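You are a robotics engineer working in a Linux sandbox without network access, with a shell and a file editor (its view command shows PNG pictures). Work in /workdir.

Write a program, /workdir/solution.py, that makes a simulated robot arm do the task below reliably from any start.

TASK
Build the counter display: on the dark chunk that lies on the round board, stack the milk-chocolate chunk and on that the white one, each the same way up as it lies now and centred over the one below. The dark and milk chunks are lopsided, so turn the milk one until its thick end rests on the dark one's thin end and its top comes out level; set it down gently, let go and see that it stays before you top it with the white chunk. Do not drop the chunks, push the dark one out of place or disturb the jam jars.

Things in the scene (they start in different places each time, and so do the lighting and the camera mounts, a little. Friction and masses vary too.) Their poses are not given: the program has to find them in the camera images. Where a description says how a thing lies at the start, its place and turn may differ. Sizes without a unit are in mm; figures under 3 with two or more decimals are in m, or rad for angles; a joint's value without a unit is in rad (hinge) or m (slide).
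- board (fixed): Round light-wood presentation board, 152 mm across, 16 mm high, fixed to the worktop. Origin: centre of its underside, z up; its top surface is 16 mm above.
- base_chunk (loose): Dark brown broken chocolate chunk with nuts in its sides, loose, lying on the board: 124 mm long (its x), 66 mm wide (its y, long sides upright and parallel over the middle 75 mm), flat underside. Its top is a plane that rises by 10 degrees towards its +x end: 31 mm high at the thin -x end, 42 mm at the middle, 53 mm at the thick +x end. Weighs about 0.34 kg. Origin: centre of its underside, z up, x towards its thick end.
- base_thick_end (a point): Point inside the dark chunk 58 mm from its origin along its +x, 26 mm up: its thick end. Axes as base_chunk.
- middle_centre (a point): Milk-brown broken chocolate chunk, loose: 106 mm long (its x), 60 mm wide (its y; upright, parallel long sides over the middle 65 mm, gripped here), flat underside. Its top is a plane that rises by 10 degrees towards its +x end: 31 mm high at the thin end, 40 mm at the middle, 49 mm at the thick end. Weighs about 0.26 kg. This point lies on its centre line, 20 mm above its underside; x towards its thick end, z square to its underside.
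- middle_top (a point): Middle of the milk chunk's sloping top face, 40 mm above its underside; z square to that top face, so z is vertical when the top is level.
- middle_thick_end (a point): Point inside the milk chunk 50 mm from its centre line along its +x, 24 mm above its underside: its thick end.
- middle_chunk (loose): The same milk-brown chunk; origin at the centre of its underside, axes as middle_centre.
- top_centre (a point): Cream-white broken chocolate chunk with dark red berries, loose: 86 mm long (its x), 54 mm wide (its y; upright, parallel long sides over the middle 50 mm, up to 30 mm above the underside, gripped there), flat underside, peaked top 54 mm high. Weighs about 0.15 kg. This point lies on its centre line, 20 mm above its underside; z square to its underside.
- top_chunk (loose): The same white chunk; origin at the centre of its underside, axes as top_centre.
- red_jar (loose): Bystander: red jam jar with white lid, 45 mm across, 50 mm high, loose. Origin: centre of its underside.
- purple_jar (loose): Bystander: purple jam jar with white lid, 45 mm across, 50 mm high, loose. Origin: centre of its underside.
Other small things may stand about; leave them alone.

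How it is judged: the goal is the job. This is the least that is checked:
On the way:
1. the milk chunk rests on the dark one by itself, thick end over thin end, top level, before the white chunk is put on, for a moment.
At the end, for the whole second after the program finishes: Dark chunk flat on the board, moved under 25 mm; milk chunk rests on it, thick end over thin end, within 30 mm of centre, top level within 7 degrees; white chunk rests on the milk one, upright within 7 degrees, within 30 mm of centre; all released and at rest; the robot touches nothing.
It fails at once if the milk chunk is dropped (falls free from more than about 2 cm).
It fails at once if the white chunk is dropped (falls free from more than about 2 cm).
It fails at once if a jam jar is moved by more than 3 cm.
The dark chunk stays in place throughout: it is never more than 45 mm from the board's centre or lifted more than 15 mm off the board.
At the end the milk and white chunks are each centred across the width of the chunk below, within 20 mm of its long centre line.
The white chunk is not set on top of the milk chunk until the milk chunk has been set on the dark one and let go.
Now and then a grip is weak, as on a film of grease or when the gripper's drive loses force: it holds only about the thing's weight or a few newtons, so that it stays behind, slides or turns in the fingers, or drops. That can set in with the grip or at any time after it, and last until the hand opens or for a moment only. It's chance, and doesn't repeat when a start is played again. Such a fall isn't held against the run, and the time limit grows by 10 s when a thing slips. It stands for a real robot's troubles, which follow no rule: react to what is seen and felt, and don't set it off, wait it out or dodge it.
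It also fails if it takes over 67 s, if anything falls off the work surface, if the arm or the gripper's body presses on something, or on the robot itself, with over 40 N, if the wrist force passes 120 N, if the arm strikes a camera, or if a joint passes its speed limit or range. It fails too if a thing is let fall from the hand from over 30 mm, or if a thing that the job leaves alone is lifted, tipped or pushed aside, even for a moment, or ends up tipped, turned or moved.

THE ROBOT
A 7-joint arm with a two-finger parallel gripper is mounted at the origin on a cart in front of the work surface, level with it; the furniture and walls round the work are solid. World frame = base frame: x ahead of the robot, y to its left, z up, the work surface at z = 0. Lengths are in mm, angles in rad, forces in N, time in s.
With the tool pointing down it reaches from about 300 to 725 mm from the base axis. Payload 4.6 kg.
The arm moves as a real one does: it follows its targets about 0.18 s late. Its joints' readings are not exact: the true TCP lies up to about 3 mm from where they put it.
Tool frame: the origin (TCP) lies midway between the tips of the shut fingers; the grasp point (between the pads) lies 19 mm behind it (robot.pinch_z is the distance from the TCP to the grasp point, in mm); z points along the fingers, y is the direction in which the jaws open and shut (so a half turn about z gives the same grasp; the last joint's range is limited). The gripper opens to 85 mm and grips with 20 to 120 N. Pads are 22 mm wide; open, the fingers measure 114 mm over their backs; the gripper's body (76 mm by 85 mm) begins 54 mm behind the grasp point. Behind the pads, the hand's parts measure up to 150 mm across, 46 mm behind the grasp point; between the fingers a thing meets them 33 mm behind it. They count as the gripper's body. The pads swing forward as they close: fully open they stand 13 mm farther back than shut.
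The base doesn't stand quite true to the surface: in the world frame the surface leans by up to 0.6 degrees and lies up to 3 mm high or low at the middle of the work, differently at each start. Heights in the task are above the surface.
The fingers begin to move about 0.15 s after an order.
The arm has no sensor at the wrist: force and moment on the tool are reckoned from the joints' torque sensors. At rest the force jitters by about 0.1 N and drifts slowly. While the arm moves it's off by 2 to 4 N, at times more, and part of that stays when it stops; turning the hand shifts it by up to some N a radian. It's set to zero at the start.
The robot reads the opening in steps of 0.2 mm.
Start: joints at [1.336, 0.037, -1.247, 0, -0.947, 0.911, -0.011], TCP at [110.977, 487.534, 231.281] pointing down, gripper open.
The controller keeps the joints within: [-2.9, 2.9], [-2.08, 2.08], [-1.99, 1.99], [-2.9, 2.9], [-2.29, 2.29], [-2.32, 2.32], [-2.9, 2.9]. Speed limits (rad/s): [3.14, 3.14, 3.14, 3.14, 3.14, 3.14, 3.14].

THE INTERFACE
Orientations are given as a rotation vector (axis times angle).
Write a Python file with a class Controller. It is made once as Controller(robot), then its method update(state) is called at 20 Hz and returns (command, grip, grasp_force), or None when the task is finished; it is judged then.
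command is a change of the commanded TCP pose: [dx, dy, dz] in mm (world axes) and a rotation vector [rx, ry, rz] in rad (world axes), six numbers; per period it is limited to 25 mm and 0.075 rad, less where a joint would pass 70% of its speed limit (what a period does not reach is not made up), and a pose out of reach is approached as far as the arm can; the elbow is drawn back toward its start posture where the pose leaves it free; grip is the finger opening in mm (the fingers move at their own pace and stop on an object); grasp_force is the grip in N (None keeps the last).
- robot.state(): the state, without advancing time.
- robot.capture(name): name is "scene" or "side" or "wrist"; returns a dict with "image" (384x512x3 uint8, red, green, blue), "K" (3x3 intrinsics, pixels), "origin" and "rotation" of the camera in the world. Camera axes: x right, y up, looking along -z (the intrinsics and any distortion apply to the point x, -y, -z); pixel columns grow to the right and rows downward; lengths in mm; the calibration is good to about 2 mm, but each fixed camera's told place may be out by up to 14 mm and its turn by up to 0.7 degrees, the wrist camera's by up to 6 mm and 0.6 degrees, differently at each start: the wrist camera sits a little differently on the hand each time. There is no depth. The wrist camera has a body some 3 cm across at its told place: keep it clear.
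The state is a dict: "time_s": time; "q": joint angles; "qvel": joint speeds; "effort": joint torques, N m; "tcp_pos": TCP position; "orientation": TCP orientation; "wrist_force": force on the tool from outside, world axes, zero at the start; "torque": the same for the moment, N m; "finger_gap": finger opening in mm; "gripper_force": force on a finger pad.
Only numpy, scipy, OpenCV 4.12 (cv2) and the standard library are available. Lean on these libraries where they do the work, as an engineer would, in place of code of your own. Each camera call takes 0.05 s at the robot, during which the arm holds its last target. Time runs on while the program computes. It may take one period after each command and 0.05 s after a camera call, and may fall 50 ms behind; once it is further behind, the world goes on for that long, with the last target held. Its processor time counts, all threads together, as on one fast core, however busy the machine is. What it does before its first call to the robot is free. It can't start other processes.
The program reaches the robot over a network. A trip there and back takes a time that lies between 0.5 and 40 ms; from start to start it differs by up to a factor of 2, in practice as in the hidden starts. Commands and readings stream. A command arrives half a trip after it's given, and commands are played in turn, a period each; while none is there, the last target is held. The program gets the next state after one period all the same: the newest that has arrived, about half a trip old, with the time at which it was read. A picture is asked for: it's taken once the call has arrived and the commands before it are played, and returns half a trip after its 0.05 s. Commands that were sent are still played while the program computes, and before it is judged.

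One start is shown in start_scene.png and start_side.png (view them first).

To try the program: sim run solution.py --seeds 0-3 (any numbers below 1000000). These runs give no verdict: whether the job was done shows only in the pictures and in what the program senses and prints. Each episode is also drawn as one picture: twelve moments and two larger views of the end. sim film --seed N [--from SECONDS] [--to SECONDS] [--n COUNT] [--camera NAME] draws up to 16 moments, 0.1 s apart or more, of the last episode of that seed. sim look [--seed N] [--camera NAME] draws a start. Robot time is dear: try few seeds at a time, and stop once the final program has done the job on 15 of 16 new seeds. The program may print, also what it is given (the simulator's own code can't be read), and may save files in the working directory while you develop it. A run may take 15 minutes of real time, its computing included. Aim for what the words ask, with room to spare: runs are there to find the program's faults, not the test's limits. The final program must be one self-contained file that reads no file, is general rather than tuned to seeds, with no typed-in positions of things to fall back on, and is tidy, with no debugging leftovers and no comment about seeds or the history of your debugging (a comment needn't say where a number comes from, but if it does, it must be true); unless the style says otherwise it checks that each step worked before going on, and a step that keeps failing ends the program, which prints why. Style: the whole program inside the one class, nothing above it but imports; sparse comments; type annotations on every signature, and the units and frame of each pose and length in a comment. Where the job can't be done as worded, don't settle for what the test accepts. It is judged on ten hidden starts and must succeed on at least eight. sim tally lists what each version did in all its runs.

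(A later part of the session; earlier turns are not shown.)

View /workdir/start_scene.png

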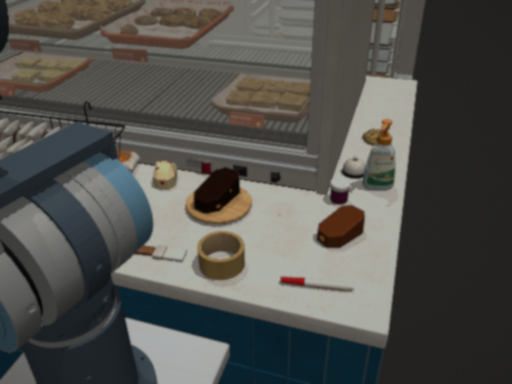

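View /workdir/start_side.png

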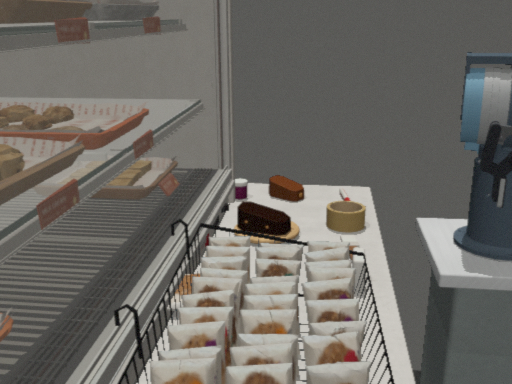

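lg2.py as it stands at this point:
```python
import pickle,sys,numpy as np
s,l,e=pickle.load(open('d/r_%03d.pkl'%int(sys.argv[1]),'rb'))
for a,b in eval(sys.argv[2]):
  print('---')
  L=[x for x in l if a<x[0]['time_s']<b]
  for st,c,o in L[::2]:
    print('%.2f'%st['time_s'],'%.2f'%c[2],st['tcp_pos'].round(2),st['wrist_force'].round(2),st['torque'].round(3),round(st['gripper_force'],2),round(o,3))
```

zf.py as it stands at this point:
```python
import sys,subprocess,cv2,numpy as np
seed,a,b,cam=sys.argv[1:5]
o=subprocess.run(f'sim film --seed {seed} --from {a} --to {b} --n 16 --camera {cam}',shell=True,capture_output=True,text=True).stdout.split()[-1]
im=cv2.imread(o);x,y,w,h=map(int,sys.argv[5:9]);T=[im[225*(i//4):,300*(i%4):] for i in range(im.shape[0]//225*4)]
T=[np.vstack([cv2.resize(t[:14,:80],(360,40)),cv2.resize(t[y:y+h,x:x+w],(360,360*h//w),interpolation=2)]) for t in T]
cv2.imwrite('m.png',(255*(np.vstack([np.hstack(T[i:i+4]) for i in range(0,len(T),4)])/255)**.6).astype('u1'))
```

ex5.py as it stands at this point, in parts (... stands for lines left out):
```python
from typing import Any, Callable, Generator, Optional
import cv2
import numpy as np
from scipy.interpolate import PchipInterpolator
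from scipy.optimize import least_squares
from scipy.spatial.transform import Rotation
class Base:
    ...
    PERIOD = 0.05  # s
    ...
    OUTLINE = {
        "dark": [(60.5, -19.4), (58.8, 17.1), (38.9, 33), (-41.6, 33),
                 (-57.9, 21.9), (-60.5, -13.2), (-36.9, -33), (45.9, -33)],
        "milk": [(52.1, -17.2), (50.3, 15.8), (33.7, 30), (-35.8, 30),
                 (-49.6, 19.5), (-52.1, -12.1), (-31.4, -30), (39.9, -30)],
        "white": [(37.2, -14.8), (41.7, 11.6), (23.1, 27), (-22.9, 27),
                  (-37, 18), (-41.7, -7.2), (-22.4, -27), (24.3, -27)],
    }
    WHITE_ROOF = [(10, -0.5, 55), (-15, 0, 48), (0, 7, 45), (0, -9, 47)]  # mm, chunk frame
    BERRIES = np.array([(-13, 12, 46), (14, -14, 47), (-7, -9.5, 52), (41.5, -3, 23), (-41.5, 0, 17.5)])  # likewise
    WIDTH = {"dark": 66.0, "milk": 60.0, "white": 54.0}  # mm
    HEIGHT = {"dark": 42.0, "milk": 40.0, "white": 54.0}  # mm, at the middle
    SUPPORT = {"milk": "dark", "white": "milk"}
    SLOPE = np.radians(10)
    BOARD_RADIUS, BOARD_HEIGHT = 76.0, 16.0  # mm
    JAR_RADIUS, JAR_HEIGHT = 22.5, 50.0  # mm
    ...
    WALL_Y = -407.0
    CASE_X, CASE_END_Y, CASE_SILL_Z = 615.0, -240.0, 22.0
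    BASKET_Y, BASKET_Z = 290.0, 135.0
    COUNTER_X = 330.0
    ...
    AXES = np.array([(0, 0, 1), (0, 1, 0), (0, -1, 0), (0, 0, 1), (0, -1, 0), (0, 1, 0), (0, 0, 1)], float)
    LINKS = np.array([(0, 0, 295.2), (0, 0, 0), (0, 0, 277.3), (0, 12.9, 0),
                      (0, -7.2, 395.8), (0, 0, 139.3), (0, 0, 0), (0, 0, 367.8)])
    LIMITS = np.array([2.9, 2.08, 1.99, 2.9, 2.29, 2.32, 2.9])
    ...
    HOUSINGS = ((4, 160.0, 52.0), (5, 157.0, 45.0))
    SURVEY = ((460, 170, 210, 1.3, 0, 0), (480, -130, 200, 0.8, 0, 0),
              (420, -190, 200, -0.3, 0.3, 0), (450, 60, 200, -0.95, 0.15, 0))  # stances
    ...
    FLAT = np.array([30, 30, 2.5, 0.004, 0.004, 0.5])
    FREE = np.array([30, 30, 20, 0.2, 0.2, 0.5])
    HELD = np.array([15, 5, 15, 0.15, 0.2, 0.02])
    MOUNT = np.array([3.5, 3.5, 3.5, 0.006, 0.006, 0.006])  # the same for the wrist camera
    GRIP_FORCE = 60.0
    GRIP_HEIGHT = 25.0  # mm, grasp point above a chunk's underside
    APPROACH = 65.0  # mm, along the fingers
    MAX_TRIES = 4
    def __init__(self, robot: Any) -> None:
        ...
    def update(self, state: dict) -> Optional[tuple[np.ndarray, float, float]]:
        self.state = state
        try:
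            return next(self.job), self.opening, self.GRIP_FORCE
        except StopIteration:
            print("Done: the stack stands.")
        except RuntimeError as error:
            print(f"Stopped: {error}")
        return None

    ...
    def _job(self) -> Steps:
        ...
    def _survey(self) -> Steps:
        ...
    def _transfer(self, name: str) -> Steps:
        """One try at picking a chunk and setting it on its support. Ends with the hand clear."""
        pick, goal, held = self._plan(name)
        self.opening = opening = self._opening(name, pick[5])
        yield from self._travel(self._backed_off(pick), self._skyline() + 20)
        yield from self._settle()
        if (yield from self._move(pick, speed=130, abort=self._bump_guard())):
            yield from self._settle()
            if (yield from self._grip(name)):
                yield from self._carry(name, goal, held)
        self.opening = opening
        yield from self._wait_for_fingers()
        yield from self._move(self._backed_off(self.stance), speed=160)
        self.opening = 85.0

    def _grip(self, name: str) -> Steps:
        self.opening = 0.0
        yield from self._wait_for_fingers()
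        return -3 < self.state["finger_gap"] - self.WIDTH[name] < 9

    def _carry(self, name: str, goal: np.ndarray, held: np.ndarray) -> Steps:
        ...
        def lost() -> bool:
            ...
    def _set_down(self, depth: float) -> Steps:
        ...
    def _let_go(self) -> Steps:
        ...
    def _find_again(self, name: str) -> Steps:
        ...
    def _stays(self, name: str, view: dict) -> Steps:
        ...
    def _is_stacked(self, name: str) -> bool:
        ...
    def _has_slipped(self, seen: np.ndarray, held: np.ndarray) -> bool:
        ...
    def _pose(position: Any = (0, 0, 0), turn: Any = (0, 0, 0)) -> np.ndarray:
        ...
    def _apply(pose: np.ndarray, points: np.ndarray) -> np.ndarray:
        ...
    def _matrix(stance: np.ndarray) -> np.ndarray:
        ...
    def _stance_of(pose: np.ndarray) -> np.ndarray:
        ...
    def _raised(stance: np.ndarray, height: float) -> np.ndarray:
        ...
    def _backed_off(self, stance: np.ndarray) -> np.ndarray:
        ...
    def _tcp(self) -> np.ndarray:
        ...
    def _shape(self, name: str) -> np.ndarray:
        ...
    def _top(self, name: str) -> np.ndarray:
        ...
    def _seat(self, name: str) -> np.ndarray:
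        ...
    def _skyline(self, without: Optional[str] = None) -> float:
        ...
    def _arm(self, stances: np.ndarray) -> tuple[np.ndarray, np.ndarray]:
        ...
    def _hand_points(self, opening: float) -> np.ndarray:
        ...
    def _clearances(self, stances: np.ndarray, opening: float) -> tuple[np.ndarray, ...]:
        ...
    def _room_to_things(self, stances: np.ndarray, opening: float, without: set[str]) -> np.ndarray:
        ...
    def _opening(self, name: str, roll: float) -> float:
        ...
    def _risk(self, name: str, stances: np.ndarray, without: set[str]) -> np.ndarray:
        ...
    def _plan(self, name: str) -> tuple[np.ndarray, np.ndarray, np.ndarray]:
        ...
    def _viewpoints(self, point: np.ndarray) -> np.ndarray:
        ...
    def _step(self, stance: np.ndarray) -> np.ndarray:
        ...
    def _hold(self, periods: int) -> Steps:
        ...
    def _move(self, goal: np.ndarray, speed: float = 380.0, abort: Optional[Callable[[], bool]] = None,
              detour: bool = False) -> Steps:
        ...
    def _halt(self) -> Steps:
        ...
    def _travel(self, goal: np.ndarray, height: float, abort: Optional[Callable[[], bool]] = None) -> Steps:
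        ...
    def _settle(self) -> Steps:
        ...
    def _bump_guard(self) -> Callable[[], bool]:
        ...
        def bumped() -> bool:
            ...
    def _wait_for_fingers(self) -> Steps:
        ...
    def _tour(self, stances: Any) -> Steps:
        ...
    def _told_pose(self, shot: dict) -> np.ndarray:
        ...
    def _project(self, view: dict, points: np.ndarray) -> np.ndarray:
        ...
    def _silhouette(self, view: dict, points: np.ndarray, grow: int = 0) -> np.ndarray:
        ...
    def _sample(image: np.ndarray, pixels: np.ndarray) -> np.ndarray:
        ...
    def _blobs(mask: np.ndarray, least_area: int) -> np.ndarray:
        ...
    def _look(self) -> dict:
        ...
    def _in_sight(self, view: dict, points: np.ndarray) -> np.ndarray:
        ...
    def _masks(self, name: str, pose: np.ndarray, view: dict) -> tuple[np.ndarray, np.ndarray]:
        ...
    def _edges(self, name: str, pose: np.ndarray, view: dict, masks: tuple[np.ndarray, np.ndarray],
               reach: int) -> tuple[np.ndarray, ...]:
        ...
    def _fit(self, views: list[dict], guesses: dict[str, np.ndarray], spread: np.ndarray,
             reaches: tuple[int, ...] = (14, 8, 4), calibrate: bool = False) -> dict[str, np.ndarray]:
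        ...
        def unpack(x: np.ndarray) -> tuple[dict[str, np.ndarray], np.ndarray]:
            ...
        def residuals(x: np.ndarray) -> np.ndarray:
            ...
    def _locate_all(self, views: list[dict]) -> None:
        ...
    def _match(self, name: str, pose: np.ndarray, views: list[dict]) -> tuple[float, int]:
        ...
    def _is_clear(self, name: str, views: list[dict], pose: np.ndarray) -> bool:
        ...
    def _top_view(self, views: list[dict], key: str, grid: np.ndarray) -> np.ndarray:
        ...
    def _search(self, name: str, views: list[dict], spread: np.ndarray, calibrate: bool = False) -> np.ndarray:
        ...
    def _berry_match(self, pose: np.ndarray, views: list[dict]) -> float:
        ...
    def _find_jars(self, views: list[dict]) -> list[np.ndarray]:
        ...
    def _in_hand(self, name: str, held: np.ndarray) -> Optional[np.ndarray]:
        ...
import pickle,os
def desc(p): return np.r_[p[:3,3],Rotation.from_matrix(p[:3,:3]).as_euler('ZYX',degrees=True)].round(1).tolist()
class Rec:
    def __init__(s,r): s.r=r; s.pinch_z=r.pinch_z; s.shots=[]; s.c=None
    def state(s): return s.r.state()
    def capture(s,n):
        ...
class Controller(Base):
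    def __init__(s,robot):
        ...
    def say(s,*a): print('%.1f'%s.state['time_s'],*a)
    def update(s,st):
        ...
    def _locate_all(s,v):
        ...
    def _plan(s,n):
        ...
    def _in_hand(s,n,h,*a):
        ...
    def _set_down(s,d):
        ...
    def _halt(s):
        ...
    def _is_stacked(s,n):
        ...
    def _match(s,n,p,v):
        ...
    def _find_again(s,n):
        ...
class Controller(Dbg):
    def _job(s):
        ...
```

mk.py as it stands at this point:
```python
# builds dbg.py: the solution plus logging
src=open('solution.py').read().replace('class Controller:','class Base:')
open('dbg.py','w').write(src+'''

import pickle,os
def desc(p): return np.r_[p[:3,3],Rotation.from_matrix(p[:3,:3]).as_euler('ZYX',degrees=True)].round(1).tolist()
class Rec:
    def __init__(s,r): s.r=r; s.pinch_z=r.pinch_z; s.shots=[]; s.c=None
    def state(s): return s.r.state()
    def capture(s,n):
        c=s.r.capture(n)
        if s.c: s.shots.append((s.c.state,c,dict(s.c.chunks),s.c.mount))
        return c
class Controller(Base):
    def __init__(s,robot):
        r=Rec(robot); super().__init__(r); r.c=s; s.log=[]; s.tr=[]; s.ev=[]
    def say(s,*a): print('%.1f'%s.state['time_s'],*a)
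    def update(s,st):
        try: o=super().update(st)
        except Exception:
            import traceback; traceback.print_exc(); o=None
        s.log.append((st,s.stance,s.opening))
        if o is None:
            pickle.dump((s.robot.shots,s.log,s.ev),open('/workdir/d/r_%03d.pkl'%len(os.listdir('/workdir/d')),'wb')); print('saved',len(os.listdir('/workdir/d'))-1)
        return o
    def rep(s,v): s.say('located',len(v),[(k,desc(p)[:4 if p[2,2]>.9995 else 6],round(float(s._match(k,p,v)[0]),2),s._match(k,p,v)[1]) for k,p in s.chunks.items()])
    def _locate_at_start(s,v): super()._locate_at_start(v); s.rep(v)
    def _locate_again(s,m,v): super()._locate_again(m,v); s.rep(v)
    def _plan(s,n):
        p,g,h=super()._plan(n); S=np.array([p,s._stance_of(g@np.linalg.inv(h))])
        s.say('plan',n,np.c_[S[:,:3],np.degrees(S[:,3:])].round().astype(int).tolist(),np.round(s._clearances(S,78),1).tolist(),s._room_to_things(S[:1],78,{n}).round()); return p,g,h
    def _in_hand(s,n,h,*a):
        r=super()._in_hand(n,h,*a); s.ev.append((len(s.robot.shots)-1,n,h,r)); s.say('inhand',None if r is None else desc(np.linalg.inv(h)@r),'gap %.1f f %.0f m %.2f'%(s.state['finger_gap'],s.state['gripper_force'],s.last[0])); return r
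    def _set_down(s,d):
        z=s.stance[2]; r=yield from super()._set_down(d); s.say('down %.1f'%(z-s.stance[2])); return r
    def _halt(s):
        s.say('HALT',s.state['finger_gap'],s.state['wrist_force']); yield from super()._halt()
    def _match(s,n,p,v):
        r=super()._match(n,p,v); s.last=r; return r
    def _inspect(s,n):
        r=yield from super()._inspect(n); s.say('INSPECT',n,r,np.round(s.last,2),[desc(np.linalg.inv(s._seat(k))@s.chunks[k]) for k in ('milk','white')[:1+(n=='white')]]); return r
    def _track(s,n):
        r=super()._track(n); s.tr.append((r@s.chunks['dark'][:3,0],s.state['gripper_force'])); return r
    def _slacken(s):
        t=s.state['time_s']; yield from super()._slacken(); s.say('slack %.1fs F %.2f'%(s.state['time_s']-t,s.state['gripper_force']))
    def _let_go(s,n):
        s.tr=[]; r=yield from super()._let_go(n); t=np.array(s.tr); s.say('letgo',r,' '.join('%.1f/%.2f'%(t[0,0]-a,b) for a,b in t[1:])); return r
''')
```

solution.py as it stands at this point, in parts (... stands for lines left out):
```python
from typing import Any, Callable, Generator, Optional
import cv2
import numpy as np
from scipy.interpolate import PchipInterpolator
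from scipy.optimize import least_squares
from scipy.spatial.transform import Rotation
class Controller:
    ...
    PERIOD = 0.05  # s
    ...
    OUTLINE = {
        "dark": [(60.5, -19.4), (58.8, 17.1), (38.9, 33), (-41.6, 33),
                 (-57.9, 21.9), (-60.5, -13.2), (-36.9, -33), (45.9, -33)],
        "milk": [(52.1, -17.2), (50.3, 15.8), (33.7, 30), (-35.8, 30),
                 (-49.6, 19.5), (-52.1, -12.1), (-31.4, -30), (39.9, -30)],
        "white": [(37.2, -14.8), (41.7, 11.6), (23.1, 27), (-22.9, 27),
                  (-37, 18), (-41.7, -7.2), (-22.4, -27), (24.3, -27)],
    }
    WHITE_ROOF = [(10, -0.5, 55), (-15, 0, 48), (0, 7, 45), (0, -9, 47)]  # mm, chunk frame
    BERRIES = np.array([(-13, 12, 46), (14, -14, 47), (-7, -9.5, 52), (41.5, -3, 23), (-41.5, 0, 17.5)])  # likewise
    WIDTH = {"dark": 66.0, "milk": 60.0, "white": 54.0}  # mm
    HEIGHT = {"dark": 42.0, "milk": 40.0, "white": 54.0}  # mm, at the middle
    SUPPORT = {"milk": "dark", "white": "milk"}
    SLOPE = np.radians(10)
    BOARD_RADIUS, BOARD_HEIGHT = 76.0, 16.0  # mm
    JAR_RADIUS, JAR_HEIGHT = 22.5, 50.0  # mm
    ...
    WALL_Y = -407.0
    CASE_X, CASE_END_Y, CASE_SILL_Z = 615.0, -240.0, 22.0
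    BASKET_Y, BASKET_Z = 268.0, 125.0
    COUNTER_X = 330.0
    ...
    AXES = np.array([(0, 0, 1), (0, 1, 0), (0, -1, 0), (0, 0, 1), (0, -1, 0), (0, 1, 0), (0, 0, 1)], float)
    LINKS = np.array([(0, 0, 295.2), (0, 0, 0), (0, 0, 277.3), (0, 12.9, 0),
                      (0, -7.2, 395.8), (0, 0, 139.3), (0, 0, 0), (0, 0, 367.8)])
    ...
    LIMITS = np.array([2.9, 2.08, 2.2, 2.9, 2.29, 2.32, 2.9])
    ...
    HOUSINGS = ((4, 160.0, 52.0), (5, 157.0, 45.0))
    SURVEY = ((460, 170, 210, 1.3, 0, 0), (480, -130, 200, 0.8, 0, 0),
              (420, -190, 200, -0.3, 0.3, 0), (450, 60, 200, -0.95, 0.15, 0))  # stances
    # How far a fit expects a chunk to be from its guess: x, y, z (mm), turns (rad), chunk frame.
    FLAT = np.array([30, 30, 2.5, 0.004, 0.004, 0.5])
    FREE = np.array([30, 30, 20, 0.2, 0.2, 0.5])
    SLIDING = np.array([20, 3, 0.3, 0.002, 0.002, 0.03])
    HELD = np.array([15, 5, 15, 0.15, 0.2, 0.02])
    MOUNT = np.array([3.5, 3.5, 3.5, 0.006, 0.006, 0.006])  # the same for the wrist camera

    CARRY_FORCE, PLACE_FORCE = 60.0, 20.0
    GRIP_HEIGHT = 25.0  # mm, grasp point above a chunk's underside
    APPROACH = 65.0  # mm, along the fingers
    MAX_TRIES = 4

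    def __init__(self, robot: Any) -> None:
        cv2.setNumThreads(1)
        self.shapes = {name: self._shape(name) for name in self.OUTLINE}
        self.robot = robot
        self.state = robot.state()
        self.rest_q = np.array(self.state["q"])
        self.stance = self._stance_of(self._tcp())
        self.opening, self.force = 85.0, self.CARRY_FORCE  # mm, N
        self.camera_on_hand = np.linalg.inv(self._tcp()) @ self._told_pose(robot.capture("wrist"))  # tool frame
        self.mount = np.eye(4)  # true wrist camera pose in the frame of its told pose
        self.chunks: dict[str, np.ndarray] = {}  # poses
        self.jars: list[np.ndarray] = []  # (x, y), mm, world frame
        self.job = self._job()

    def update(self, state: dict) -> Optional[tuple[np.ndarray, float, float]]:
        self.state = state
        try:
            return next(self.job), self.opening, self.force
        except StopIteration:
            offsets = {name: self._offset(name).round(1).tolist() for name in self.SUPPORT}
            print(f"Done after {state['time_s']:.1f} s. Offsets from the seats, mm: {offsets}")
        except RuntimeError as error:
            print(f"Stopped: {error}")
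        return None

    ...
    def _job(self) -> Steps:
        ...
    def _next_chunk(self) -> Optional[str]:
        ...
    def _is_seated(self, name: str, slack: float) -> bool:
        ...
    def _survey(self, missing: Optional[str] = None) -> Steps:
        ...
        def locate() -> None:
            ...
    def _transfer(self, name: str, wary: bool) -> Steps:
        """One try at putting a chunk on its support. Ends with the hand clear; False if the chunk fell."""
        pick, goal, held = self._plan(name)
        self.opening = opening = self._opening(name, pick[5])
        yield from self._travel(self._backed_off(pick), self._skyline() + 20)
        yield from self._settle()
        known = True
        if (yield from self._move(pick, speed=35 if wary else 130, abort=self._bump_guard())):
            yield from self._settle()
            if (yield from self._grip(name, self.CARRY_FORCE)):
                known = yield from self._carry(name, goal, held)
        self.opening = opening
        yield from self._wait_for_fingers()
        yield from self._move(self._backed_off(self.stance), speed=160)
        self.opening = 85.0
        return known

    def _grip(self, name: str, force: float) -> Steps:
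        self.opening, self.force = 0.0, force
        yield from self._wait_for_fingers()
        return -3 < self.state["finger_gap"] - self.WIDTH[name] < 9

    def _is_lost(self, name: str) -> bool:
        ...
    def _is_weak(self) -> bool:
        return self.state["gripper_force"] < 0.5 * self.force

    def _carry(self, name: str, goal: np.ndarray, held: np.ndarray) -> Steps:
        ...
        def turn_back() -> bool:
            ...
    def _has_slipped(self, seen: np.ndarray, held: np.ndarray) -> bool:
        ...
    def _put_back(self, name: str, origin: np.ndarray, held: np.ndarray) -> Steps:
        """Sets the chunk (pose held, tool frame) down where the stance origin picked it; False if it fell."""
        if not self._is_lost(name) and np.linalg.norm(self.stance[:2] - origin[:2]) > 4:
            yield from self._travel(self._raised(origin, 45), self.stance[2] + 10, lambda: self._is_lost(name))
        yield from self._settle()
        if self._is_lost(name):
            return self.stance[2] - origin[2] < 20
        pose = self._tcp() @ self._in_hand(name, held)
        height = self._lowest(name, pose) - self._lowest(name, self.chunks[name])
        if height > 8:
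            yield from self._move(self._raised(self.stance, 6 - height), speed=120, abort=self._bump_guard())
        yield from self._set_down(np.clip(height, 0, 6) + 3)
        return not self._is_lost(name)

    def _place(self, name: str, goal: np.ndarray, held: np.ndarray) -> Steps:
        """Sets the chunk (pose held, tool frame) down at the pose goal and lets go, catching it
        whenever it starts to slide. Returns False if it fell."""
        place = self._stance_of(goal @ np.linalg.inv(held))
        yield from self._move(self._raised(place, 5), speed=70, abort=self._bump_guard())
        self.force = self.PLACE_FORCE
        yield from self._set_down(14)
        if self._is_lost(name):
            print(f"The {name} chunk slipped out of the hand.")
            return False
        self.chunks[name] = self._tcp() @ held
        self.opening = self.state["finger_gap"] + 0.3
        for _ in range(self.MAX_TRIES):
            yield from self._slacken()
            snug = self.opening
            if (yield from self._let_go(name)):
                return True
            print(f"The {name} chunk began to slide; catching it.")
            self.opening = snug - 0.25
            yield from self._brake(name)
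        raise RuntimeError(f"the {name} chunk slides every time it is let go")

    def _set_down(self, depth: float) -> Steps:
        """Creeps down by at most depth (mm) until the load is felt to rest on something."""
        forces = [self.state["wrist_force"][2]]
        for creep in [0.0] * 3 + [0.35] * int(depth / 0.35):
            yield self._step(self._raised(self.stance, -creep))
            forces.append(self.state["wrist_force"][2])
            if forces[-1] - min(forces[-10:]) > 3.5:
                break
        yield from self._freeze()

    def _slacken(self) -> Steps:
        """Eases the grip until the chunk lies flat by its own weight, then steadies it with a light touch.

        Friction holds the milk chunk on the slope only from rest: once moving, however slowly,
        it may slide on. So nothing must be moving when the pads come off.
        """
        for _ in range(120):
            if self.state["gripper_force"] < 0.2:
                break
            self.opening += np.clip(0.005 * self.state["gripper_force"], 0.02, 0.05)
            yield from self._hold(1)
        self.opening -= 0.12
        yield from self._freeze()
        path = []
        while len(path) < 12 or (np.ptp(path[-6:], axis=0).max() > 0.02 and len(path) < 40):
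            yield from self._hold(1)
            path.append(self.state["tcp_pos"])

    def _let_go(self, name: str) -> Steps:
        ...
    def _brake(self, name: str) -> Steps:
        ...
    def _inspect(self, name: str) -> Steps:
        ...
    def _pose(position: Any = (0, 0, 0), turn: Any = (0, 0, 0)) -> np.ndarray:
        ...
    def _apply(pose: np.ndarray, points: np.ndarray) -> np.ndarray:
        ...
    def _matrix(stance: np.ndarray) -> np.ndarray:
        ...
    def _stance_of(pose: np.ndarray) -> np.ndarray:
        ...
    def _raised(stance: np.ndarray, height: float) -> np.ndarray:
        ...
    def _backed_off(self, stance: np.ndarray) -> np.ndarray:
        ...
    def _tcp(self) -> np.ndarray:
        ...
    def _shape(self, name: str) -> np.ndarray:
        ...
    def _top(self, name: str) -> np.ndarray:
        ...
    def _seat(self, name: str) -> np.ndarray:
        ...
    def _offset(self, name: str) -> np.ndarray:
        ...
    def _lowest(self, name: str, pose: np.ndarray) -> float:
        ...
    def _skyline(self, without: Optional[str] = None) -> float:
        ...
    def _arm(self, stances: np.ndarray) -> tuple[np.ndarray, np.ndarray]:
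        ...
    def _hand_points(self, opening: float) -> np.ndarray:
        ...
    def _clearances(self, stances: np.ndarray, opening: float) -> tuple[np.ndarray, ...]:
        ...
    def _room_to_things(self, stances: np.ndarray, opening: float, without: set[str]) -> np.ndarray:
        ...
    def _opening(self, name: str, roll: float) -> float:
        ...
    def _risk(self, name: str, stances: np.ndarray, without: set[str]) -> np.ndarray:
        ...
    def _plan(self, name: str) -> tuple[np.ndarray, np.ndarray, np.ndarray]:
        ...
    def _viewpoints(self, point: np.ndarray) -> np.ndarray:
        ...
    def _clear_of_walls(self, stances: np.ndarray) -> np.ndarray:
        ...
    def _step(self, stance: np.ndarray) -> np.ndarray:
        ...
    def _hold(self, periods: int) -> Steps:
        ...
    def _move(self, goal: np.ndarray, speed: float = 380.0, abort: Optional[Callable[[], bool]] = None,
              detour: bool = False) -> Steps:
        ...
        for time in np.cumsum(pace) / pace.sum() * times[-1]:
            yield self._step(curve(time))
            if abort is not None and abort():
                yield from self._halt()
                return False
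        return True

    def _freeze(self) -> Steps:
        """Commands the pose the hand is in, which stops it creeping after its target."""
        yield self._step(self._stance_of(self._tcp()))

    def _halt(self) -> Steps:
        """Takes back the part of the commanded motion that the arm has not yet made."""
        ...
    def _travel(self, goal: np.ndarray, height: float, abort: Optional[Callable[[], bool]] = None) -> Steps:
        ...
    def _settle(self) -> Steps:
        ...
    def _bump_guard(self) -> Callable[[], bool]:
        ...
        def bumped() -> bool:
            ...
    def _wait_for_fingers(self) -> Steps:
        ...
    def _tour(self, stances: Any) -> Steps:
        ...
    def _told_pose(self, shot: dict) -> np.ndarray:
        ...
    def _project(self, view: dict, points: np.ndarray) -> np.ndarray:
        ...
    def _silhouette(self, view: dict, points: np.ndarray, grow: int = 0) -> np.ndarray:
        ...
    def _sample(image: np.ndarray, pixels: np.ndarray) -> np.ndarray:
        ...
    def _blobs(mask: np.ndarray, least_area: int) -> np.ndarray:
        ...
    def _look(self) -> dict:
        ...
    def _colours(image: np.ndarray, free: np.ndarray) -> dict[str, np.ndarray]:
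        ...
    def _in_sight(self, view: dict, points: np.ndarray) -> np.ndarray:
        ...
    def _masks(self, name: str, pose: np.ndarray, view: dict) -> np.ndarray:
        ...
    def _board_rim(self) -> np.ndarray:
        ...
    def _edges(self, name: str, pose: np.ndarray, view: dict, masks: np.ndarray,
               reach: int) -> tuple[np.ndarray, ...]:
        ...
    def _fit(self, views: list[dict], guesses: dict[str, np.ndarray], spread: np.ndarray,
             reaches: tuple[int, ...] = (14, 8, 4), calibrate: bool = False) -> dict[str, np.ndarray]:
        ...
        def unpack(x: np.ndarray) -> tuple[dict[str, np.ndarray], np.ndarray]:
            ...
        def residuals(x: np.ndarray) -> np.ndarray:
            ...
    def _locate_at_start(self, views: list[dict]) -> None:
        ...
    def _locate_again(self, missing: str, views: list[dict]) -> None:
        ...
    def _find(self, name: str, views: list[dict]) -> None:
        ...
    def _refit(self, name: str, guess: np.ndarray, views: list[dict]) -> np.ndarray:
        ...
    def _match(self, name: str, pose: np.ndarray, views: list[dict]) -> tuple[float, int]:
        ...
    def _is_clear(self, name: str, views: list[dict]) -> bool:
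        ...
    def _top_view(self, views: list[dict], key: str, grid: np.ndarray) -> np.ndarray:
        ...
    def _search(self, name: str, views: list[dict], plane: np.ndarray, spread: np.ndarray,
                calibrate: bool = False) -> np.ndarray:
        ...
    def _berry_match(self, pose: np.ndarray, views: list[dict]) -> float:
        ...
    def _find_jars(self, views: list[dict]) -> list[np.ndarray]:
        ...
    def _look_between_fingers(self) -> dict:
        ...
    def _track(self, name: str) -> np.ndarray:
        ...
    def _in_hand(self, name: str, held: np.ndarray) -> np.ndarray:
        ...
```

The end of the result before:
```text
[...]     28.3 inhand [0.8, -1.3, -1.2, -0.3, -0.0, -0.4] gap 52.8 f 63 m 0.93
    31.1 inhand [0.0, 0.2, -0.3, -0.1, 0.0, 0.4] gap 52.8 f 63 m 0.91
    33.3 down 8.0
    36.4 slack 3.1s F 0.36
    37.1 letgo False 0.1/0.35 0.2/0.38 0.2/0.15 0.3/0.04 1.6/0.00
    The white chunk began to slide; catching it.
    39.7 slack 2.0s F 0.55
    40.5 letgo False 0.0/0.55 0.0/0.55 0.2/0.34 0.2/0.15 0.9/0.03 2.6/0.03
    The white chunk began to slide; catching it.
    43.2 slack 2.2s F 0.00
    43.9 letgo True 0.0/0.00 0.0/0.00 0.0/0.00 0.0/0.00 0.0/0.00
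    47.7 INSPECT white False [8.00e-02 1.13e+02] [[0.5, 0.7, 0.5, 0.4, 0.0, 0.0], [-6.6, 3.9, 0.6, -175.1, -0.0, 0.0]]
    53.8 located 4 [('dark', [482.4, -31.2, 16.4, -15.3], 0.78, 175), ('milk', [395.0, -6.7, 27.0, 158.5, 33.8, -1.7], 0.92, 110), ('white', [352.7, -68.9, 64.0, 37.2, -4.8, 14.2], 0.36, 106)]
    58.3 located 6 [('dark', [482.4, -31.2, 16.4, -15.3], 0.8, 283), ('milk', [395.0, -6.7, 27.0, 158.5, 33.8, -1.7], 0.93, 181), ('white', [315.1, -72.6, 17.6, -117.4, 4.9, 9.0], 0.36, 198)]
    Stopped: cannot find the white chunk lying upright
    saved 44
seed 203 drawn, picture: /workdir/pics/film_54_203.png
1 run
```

```bash
cd /workdir && python3 lg2.py 44 '[(32.9,43.4)]'; python3 lg2.py 43 '[(38.7,41.5)]'
```

```bash
cd /workdir && python3 zf.py 203 35.5 43 side 135 70 70 70
```

View /workdir/m.png

```text
---
32.94 104.26 [480.95 -32.76 106.25] [-0.86  3.84  0.19] [-0.377 -0.209  0.221] 62.99 0.0
33.04 103.56 [480.95 -32.76 105.55] [-0.85  3.33  0.19] [-0.321 -0.201  0.198] 62.99 0.0
33.14 102.86 [480.95 -32.76 104.85] [-0.77  3.15  0.13] [-0.327 -0.19   0.195] 62.99 0.0
33.24 102.16 [480.95 -32.76 104.15] [-0.59  3.34 -0.23] [-0.362 -0.16   0.182] 62.99 0.0
33.34 103.93 [481.21 -32.75 103.91] [-3.07  3.38 13.15] [-0.095  0.107  0.22 ] 64.6 53.15
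33.44 103.93 [481.49 -32.78 103.9 ] [-3.26  3.78 14.6 ] [0.041 0.06  0.223] 64.91 53.25
33.54 103.93 [481.5  -32.81 103.94] [-1.46  3.81  6.55] [-0.078 -0.096  0.174] 63.8 53.35
33.64 103.93 [481.48 -32.83 103.95] [-0.76  3.69  4.47] [-0.107 -0.19   0.174] 63.57 53.45
33.74 103.93 [481.37 -32.85 103.91] [-0.91  2.71 -0.06] [-0.309 -0.178  0.171] 39.4 53.55
33.84 103.93 [481.16 -32.87 103.73] [-0.52  2.91 -0.82] [-0.299 -0.159  0.165] 25.23 53.65
33.94 103.93 [481.2  -32.88 103.85] [-0.68  2.78 -0.68] [-0.296 -0.168  0.172] 20.8 53.75
34.04 103.93 [481.24 -32.88 103.94] [-0.66  2.52 -0.87] [-0.297 -0.15   0.172] 16.39 53.85
34.14 103.93 [481.16 -32.88 104.01] [-0.47  2.32 -1.05] [-0.306 -0.142  0.158] 12.05 53.95
34.24 103.93 [481.08 -32.87 104.05] [-0.63  2.34 -1.39] [-0.309 -0.16   0.166] 8.04 54.04
34.34 103.93 [481.02 -32.86 104.08] [-0.52  2.34 -1.25] [-0.339 -0.151  0.155] 4.49 54.094
34.44 103.93 [480.98 -32.86 104.1 ] [-0.61  2.32 -1.37] [-0.345 -0.14   0.176] 1.75 54.134
34.54 104.11 [480.95 -32.86 104.15] [-1.04  2.46  0.24] [-0.351 -0.102  0.152] 0.54 54.014
34.64 104.11 [480.99 -32.89 104.29] [-1.06  2.75  0.61] [-0.332 -0.126  0.164] 0.02 54.014
34.74 104.11 [481.01 -32.98 104.47] [-1.24  2.62  0.2 ] [-0.337 -0.016  0.149] 0.32 54.014
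34.84 104.11 [480.93 -33.02 104.45] [-0.78  2.61  0.51] [-0.302 -0.096  0.152] 0.37 54.014
34.94 104.11 [480.88 -33.03 104.43] [-0.72  2.67  0.95] [-0.301 -0.109  0.136] 0.4 54.014
35.04 104.11 [480.9  -33.05 104.41] [-0.6   2.68  0.96] [-0.31  -0.062  0.142] 0.41 54.014
35.14 104.11 [480.92 -33.05 104.38] [-0.77  2.95  1.01] [-0.322 -0.056  0.155] 0.42 54.014
35.24 104.11 [480.93 -33.05 104.36] [-0.8   2.98  0.94] [-0.307 -0.067  0.146] 0.42 54.014
35.34 104.11 [480.94 -33.06 104.35] [-0.94  2.8   0.93] [-0.298 -0.041  0.139] 0.41 54.014
35.44 104.11 [480.96 -33.07 104.34] [-0.93  2.82  0.89] [-0.33  -0.044  0.157] 0.41 54.014
35.54 104.11 [480.97 -33.07 104.34] [-1.15  2.86  0.8 ] [-0.354 -0.036  0.146] 0.41 54.014
35.64 104.11 [480.99 -33.08 104.34] [-1.13  2.9   0.88] [-0.38  -0.041  0.155] 0.4 54.014
35.74 104.11 [481.   -33.08 104.33] [-1.12  2.85  0.81] [-0.397 -0.043  0.167] 0.4 54.014
35.84 104.11 [481.02 -33.08 104.34] [-1.07  2.69  0.71] [-0.396 -0.038  0.175] 0.39 54.014
35.94 104.11 [481.03 -33.08 104.34] [-1.26  3.05  0.66] [-0.403 -0.038  0.163] 0.39 54.014
36.04 104.11 [481.05 -33.08 104.34] [-1.12  2.78  0.58] [-0.395 -0.047  0.172] 0.39 54.014
36.14 104.11 [481.06 -33.08 104.34] [-1.12  2.87  0.81] [-0.408 -0.067  0.178] 0.38 54.014
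36.24 104.11 [481.07 -33.08 104.34] [-0.93  2.88  0.72] [-0.399 -0.055  0.174] 0.39 54.014
36.34 104.11 [481.09 -33.08 104.34] [-1.31  2.92  0.63] [-0.406 -0.058  0.174] 0.38 54.014
36.44 104.11 [481.07 -33.08 104.35] [-0.95  2.89  0.03] [-0.394 -0.099  0.178] 0.36 54.029
36.71 104.11 [481.04 -33.08 104.34] [-0.85  2.91  0.26] [-0.409 -0.114  0.173] 0.38 54.062
36.98 104.11 [481.01 -33.08 104.35] [-0.7   3.09  0.32] [-0.413 -0.116  0.156] 0.04 54.119
37.24 101.11 [481.01 -33.08 104.36] [-0.7   2.74  0.25] [-0.413 -0.119  0.164] 0.01 53.764
37.34 101.11 [480.72 -33.06 103.89] [-0.53  2.97  0.4 ] [-0.457 -0.092  0.167] 0.04 53.764
37.44 101.11 [480.92 -33.05 102.96] [-1.77  2.33  7.31] [-0.431  0.018  0.177] 5.1 53.764
37.54 101.11 [481.24 -33.07 102.59] [-1.58  2.5   8.52] [-0.53  -0.059  0.197] 5.26 53.764
37.64 101.11 [481.31 -33.08 102.44] [-1.61  2.62  8.9 ] [-0.475 -0.088  0.217] 5.32 53.79
37.82 101.11 [481.36 -33.08 102.4 ] [-1.63  2.28  9.57] [-0.563 -0.051  0.221] 5.38 53.844
37.92 101.11 [481.37 -33.08 102.39] [-1.52  2.35  9.16] [-0.544 -0.064  0.211] 5.35 53.898
38.02 101.11 [481.36 -33.08 102.38] [-1.46  2.59  9.43] [-0.533 -0.051  0.214] 5.37 53.951
38.12 101.11 [481.35 -33.08 102.35] [-1.12  2.5   7.47] [-0.551 -0.123  0.215] 4.19 53.997
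38.22 101.11 [481.19 -33.06 102.16] [-1.    2.89  4.08] [-0.466 -0.101  0.19 ] 2.4 54.037
38.32 101.11 [481.06 -33.05 101.86] [-0.79  3.54  1.65] [-0.428 -0.061  0.183] 1.12 54.077
38.42 101.11 [480.91 -33.04 101.49] [-0.62  3.34 -0.38] [-0.569 -0.017  0.165] 0.21 54.117
38.52 101.38 [480.89 -33.04 101.33] [-0.51  3.14 -0.32] [-0.543 -0.079  0.175] 0.0 53.997
38.62 101.38 [480.88 -33.05 101.24] [-0.59  3.26 -0.16] [-0.538 -0.102  0.193] 0.0 53.997
38.72 101.38 [480.85 -33.13 101.14] [-0.79  3.67  0.55] [-0.445 -0.089  0.191] 0.73 53.997
38.82 101.38 [480.88 -33.14 101.19] [-0.88  3.66 -1.28] [-0.551 -0.108  0.196] 0.69 53.997
38.92 101.38 [480.93 -33.18 101.3 ] [-0.77  3.57 -1.6 ] [-0.541 -0.116  0.208] 0.63 53.997
39.02 101.38 [480.97 -33.19 101.42] [-1.12  3.64 -1.26] [-0.562 -0.117  0.208] 0.59 53.997
39.12 101.38 [481.01 -33.2  101.5 ] [-0.88  3.55 -1.25] [-0.551 -0.086  0.204] 0.57 53.997
39.22 101.38 [481.02 -33.21 101.54] [-0.92  3.41 -1.5 ] [-0.571 -0.091  0.197] 0.55 53.997
39.32 101.38 [481.02 -33.21 101.57] [-1.03  3.32 -1.32] [-0.573 -0.112  0.208] 0.55 53.997
39.42 101.38 [480.96 -33.21 101.57] [-1.02  3.62 -1.51] [-0.608 -0.117  0.205] 0.56 53.997
39.52 101.38 [480.95 -33.21 101.58] [-1.02  3.67 -1.38] [-0.606 -0.091  0.204] 0.56 53.997
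39.62 101.38 [480.94 -33.21 101.58] [-1.03  3.69 -1.6 ] [-0.608 -0.113  0.203] 0.55 53.997
39.80 101.38 [480.94 -33.21 101.59] [-0.83  3.67 -1.66] [-0.609 -0.112  0.199] 0.55 54.028
40.07 101.38 [480.95 -33.21 101.6 ] [-0.92  3.71 -1.07] [-0.612 -0.084  0.206] 0.34 54.063
40.33 101.38 [480.96 -33.21 101.62] [-0.8   3.78 -0.59] [-0.614 -0.101  0.205] 0.03 54.122
40.60 98.38 [480.96 -33.21 101.63] [-0.87  3.61 -0.55] [-0.622 -0.089  0.214] 0.07 53.747
40.70 98.38 [480.95 -33.21 101.31] [-0.81  3.62 -0.09] [-0.561 -0.1    0.193] 0.02 53.747
40.80 98.38 [480.74 -33.19 100.16] [-0.91  3.74  3.58] [-0.566 -0.049  0.206] 4.69 53.747
40.90 98.38 [480.97 -33.21  99.51] [-1.23  3.61  4.21] [-0.539 -0.147  0.26 ] 4.68 53.747
41.00 98.38 [480.96 -33.21  99.1 ] [-1.45  3.99  4.14] [-0.554 -0.161  0.267] 4.68 53.771
41.18 98.38 [480.94 -33.21  98.78] [-1.51  4.28  3.79] [-0.6   -0.186  0.281] 4.69 53.818
41.28 98.38 [480.94 -33.21  98.71] [-1.74  4.26  4.15] [-0.604 -0.171  0.294] 4.71 53.865
41.38 98.38 [480.93 -33.2   98.67] [-1.55  4.37  3.99] [-0.614 -0.187  0.293] 4.71 53.912
41.48 98.38 [480.94 -33.21  98.64] [-1.55  4.42  3.63] [-0.615 -0.193  0.294] 3.93 53.954
41.58 98.38 [480.88 -33.2   98.57] [-1.4   4.54  2.96] [-0.6   -0.193  0.295] 2.81 53.994
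41.68 98.38 [480.83 -33.2   98.51] [-1.72  4.19  2.21] [-0.611 -0.218  0.299] 1.88 54.034
41.78 98.38 [480.79 -33.19  98.46] [-1.57  4.06  1.33] [-0.634 -0.217  0.29 ] 1.14 54.074
41.88 98.38 [480.74 -33.19  98.4 ] [-1.59  4.06  1.07] [-0.651 -0.216  0.292] 0.75 54.114
41.98 98.38 [480.73 -33.19  98.38] [-1.39  3.99  0.96] [-0.66  -0.208  0.282] 0.53 54.154
42.08 98.36 [480.76 -33.19  98.36] [-1.52  4.12  0.31] [-0.632 -0.232  0.303] 0.08 54.054
42.18 98.36 [480.72 -33.19  98.32] [-1.65  4.18  0.29] [-0.635 -0.254  0.308] 0.0 54.054
42.28 98.36 [480.62 -33.28  98.14] [-1.04  4.19  0.16] [-0.663 -0.184  0.259] 0.01 54.054
42.38 98.36 [480.6  -33.35  98.06] [-1.35  4.52 -0.02] [-0.673 -0.178  0.266] 0.0 54.054
42.48 98.36 [480.67 -33.38  98.19] [-1.02  4.62 -0.34] [-0.721 -0.155  0.256] 0.0 54.054
42.58 98.36 [480.73 -33.39  98.34] [-1.09  4.47 -0.19] [-0.743 -0.141  0.256] 0.0 54.054
42.68 98.36 [480.77 -33.4   98.44] [-1.02  4.6  -0.37] [-0.789 -0.156  0.282] 0.0 54.054
42.78 98.36 [480.8  -33.4   98.51] [-0.97  4.78 -0.69] [-0.797 -0.135  0.255] 0.0 54.054
42.88 98.36 [480.81 -33.4   98.54] [-0.98  4.79 -0.52] [-0.806 -0.12   0.262] 0.0 54.054
42.98 98.36 [480.82 -33.4   98.56] [-1.15  4.71 -0.83] [-0.811 -0.144  0.266] 0.0 54.054
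43.08 98.36 [480.83 -33.4   98.57] [-0.84  4.86 -0.89] [-0.801 -0.137  0.263] 0.0 54.054
43.18 98.36 [480.83 -33.4   98.58] [-1.1   4.68 -0.76] [-0.81  -0.136  0.275] 0.0 54.054
43.36 98.36 [480.83 -33.4   98.58] [-0.88  4.76 -0.74] [-0.808 -0.139  0.268] 0.0 54.105
---
38.74 102.72 [481.36 -32.87 104.71] [-1.08  4.09 -2.27] [-0.683 -0.165  0.253] 62.99 0.0
38.84 102.02 [481.36 -32.87 104.  ] [-1.21  4.12 -2.22] [-0.701 -0.194  0.277] 62.99 0.0
38.94 101.32 [481.43 -32.86 103.45] [-1.42  4.3  -1.91] [-0.699 -0.202  0.28 ] 63.06 0.0
39.04 103.11 [481.53 -32.88 102.81] [-1.67  4.16  2.14] [-0.761 -0.153  0.295] 22.91 53.95
39.14 103.11 [481.55 -32.91 102.45] [-1.22  5.03  1.74] [-0.573 -0.161  0.265] 21.87 54.05
39.24 103.11 [481.55 -32.97 102.47] [-1.21  4.25 -1.77] [-0.686 -0.178  0.255] 21.46 54.15
39.34 103.11 [481.62 -33.03 102.65] [-0.92  4.46 -2.01] [-0.714 -0.175  0.265] 21.45 54.25
39.44 103.11 [481.7  -33.06 102.85] [-1.21  4.58 -2.52] [-0.789 -0.186  0.298] 2.06 54.32
39.54 102.97 [481.7  -33.06 103.05] [-1.2   4.51 -0.55] [-0.787 -0.166  0.28 ] 0.0 54.2
39.64 102.97 [481.69 -33.11 103.21] [-1.29  4.85 -0.8 ] [-0.833 -0.171  0.308] 0.0 54.2
39.74 102.97 [481.76 -33.21 103.41] [-1.42  4.52 -0.82] [-0.786 -0.185  0.287] 0.01 54.2
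39.84 102.97 [481.67 -33.25 103.38] [-1.2   4.5  -0.82] [-0.776 -0.183  0.287] 0.0 54.2
39.94 102.97 [481.55 -33.25 103.29] [-1.47  4.51 -0.86] [-0.769 -0.147  0.265] 0.0 54.2
40.04 102.97 [481.54 -33.23 103.23] [-1.2   4.66 -0.77] [-0.772 -0.152  0.272] 0.01 54.2
40.14 102.97 [481.62 -33.2  103.22] [-1.1   4.49 -0.6 ] [-0.776 -0.143  0.266] 0.01 54.2
40.24 102.97 [481.65 -33.2  103.21] [-1.06  4.55 -0.59] [-0.781 -0.156  0.27 ] 0.0 54.2
40.34 102.97 [481.68 -33.2  103.2 ] [-1.2   4.61 -0.43] [-0.772 -0.165  0.272] 0.0 54.2
40.44 102.97 [481.71 -33.21 103.2 ] [-1.26  4.77 -0.67] [-0.778 -0.144  0.267] 0.0 54.2
40.54 102.97 [481.73 -33.21 103.2 ] [-1.2   4.76 -0.72] [-0.778 -0.155  0.267] 0.0 54.2
40.64 102.97 [481.75 -33.21 103.2 ] [-0.9   4.51 -0.66] [-0.773 -0.15   0.264] 0.0 54.2
40.74 102.97 [481.77 -33.21 103.2 ] [-1.08  4.58 -0.6 ] [-0.775 -0.142  0.257] 0.0 54.2
40.84 102.97 [481.79 -33.21 103.2 ] [-1.03  4.72 -0.81] [-0.792 -0.159  0.285] 0.0 54.2
40.94 102.97 [481.81 -33.21 103.2 ] [-1.2   4.54 -0.48] [-0.795 -0.169  0.279] 0.0 54.2
41.04 102.97 [481.83 -33.22 103.2 ] [-1.07  4.67 -0.39] [-0.797 -0.17   0.278] 0.0 54.2
41.14 102.97 [481.84 -33.22 103.2 ] [-1.22  4.6  -0.62] [-0.803 -0.175  0.288] 0.0 54.2
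41.24 102.97 [481.86 -33.22 103.2 ] [-1.21  4.79 -0.73] [-0.812 -0.171  0.291] 0.0 54.2
41.34 102.97 [481.87 -33.22 103.2 ] [-1.46  4.68 -0.75] [-0.825 -0.185  0.305] 0.0 54.2
41.44 102.97 [481.89 -33.22 103.2 ] [-1.27  4.78 -0.74] [-0.818 -0.182  0.294] 0.0 54.2
```

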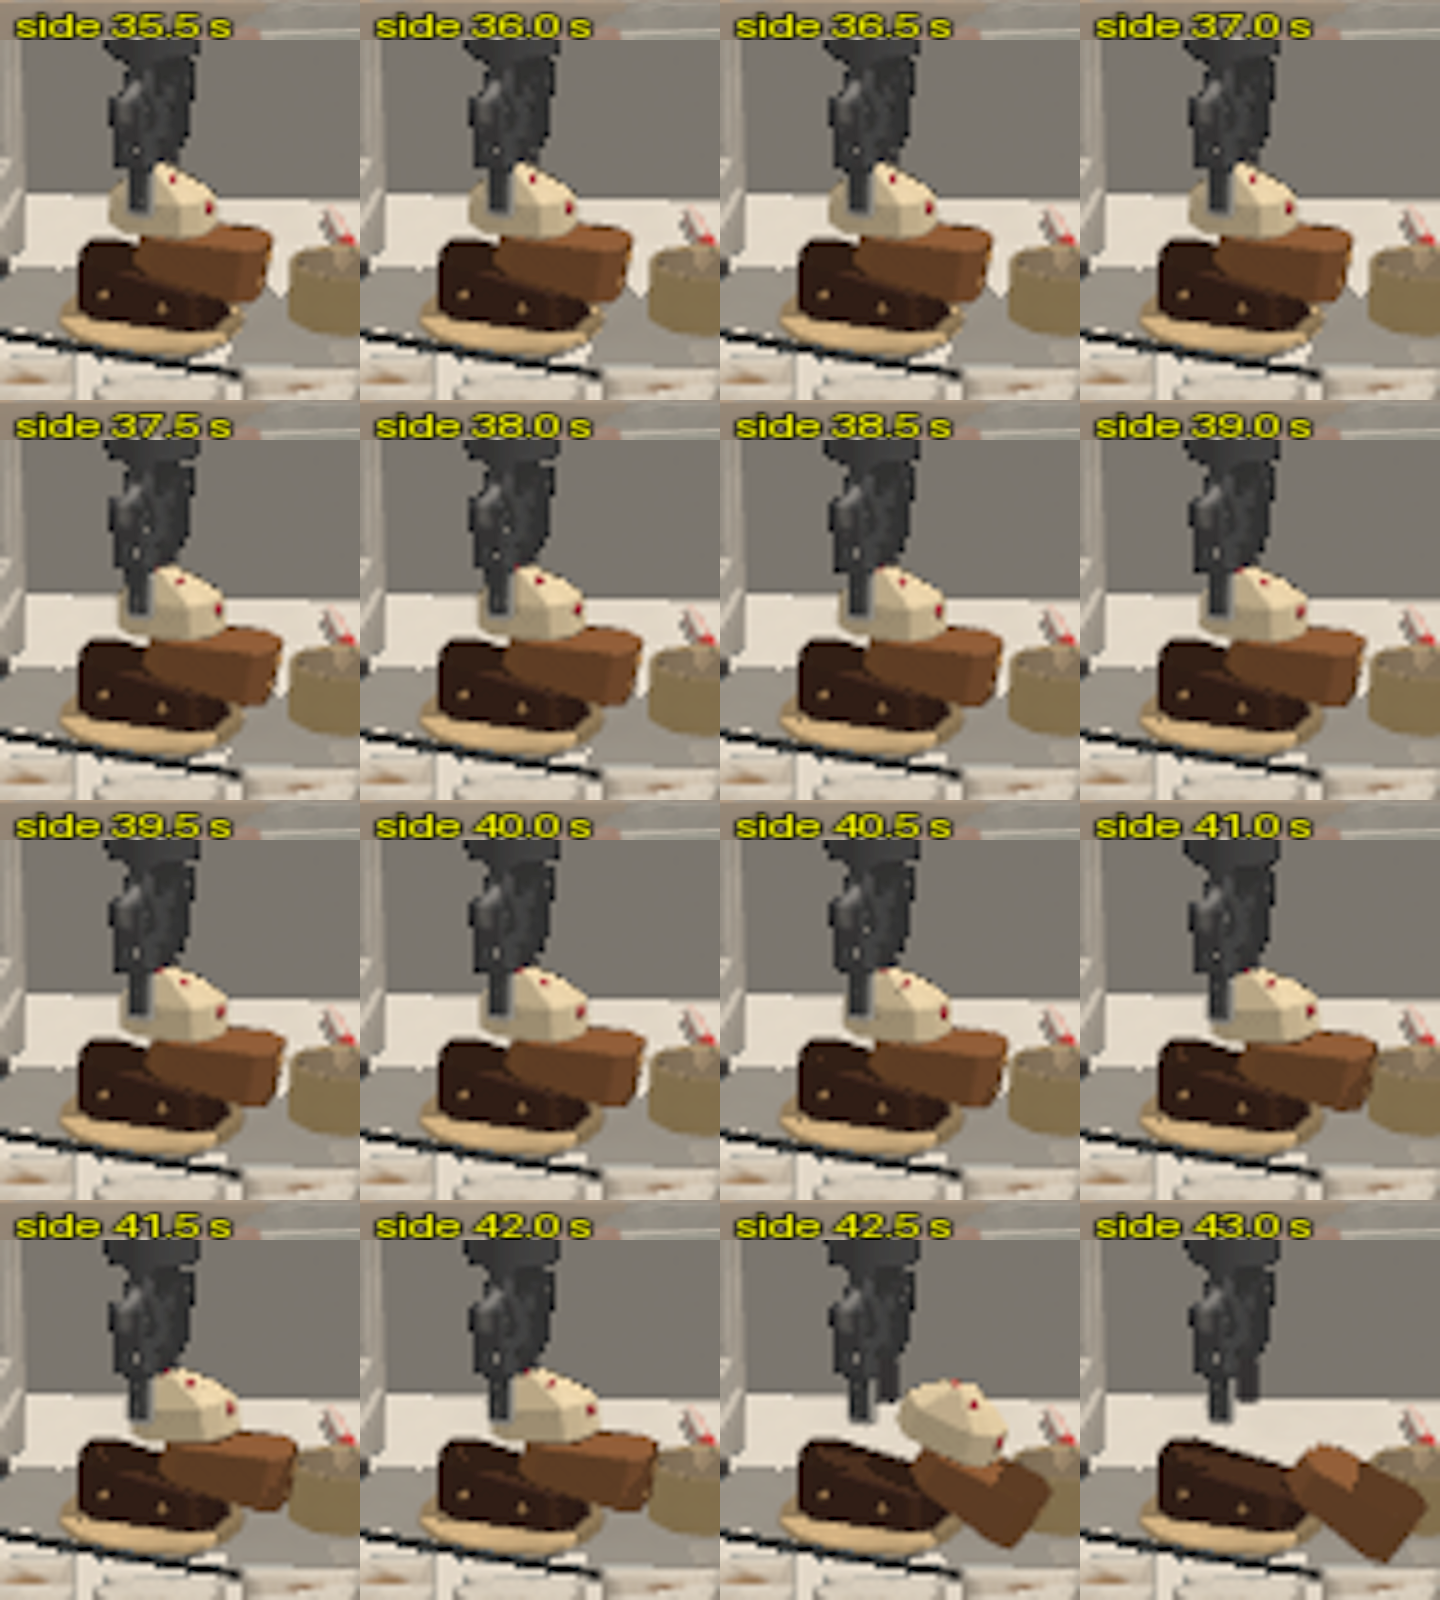

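```bash
cd /workdir && python3 - <<'E'
s=open('solution.py').read()
def rep(a,b):
    global s
    assert s.count(a)==1,a
    s=s.replace(a,b)
rep('''        self.force = self.PLACE_FORCE
        yield from self._set_down(14)
''','''        yield from self._lighten()
        yield from self._set_down(14)
''')
rep('''        self.opening = self.state["finger_gap"] + 0.3
''','')
rep('''                break
        yield from self._freeze()

''','''                break

''')
rep('''    def _set_down(self''','''    def _lighten(self) -> Steps:
        """Loosens the grip so that the pads will slip on touch-down, and press only lightly.

        Done in the air, because the pads draw back as they loosen and would lift the chunk off again.
        """
        self.opening = self.state["finger_gap"] + 0.012 * self.state["gripper_force"]
        yield from self._hold(8)
        for _ in range(30):
            if self.state["gripper_force"] < 8:
                break
            self.opening += 0.002 * self.state["gripper_force"]
            yield from self._hold(1)

    def _set_down(self''')
rep('''        for _ in range(120):
            if self.state["gripper_force"] < 0.2:
                break
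            self.opening += np.clip(0.005 * self.state["gripper_force"], 0.02, 0.05)
            yield from self._hold(1)
        self.opening -= 0.12
        yield from self._freeze()
        path = []
        while len(path) < 12 or (np.ptp(path[-6:], axis=0).max() > 0.02 and len(path) < 40):
            yield from self._hold(1)
''','''        openings = [self.opening] * 6
        for step in range(120):
            if self.state["gripper_force"] < 0.25:
                break
            self.opening += max(0.004 * self.state["gripper_force"], np.clip(0.0007 * (step - 16), 0.005, 0.03))
            openings.append(self.opening)
            yield from self._hold(1)
        self.opening = openings[-6]  # the fingers lag by about five periods
        path = []
        while len(path) < 12 or (np.ptp(path[-6:], axis=0).max() > 0.02 and len(path) < 50):
            if len(path) > 4 and self.state["gripper_force"] < 0.15:
                self.opening -= 0.012
            yield from self._hold(1)
''')
a=s.index('    def _freeze'); b=s.index('    def _halt')
s=s[:a]+s[b:]
rep('''        yield from self._set_down(np.clip(height, 0, 6) + 3)
''','''        yield from self._set_down(np.clip(height, 0, 6) + 3)
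        yield self._step(self._raised(self.stance, self.state["tcp_pos"][2] - self.stance[2]))
''')
rep("snug - 0.25","snug - 0.2")
rep("    CARRY_FORCE, PLACE_FORCE = 60.0, 20.0\n","    GRIP_FORCE = 60.0  # N\n")
rep("self.opening, self.force = 85.0, self.CARRY_FORCE  # mm, N","self.opening = 85.0  # mm")
rep("self.opening, self.force\n","self.opening, self.GRIP_FORCE\n")
rep("self._grip(name, self.CARRY_FORCE)","self._grip(name)")
rep("def _grip(self, name: str, force: float)","def _grip(self, name: str)")
rep("self.opening, self.force = 0.0, force","self.opening = 0.0")
rep("0.5 * self.force","0.5 * self.GRIP_FORCE")
open('solution.py','w').write(s)
m=open('mk.py').read()
m=m.replace("s.say('down %.1f'%(z-s.stance[2]))","s.say('down %.1f F %.1f'%(z-s.stance[2],s.state['gripper_force']))")
open('mk.py','w').write(m)
E
grep -n "self.force\|_FORCE" solution.py
python3 mk.py; sed 's/^class Controller(Base)/class Dbg(Base)/' dbg.py > ex8.py && cat >> ex8.py <<'E'

class Controller(Dbg):
    def _place(s,n,goal,held):
        yield from super()._place(n,goal,held)
        while n=='white' and s.state['time_s']<56:
            yield from s._grip(n);held=np.linalg.inv(s._tcp())@s.chunks[n]
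            if s.state['finger_gap']<52: raise RuntimeError('gone')
            yield from super()._place(n,goal,held)
        return True
E
sim run ex8.py --seeds 203 | cut -c1-300
```

```text
65:    GRIP_FORCE = 60.0  # N
87:            return next(self.job), self.opening, self.GRIP_FORCE
169:        return self.state["gripper_force"] < 0.5 * self.GRIP_FORCE
seed 203: ran (46.68 s, 1.3 s of it while the program computed)
  peaks (forces smoothed over 0.04 s; joint_speed as a share of its limit): {'wrist_N': 15.54, 'joint_speed': 0.64}
  printed:
    6.6 located 4 [('dark', [482.4, -31.2, 16.4, -15.3], 0.88, 183), ('milk', [502.5, 126.2, -0.7, -125.5], 0.92, 137), ('white', [523.2, -222.1, -0.3, -115.1], 0.94, 109)]
    6.6 plan milk [[500, 123, 6, 55, 0, 0], [483, -31, 65, -15, 10, 0]] [[345.7, 233.9], [32.6, 59.4], [0.6, 0.4]] [40.]
    12.3 inhand [1.1, -0.8, 0.1, -0.3, 0.0, 0.4] gap 59.2 f 65 m 0.90
    14.9 inhand [0.1, 0.1, 0.2, -0.0, 0.0, 0.1] gap 59.2 f 65 m 0.87
    16.9 down 6.3 F 5.5
    19.7 slack 2.8s F 0.24
    20.8 letgo True 0.1/0.24 0.1/0.23 0.1/0.10 0.1/0.02 0.1/0.00 0.1/0.00 0.1/0.00 0.2/0.00
    24.2 INSPECT milk True [ 0.77 73.  ] [[-0.8, 0.1, 0.6, 0.6, 0.0, 0.0]]
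    24.2 plan white [[523, -222, 6, 65, 0, 0], [482, -31, 106, -15, 0, 0]] [[23.0, 217.4], [18.4, 34.7], [0.8, 0.7]] [29.]
    28.7 inhand [0.8, -1.3, -1.2, -0.2, -0.0, -0.5] gap 52.8 f 63 m 0.94
    31.5 inhand [0.1, 0.1, -0.3, -0.2, 0.0, 0.4] gap 52.8 f 63 m 0.92
    34.8 down 10.5 F 4.1
    37.8 slack 3.0s F 0.33
    38.9 letgo True -0.1/0.33 -0.1/0.33 -0.1/0.10 -0.2/0.04 -0.2/0.00 -0.2/0.00 -0.2/0.00 -0.3/0.00
    42.9 down 14.0 F 4.0
    43.9 slack 1.0s F 0.00
    44.6 letgo True -5.8/0.00 -10.1/0.00 -10.2/0.00 -11.9/0.00 -11.4/0.00
    Stopped: gone
    saved 45
seed 203 drawn, picture: /workdir/pics/film_55_203.png
1 run
```

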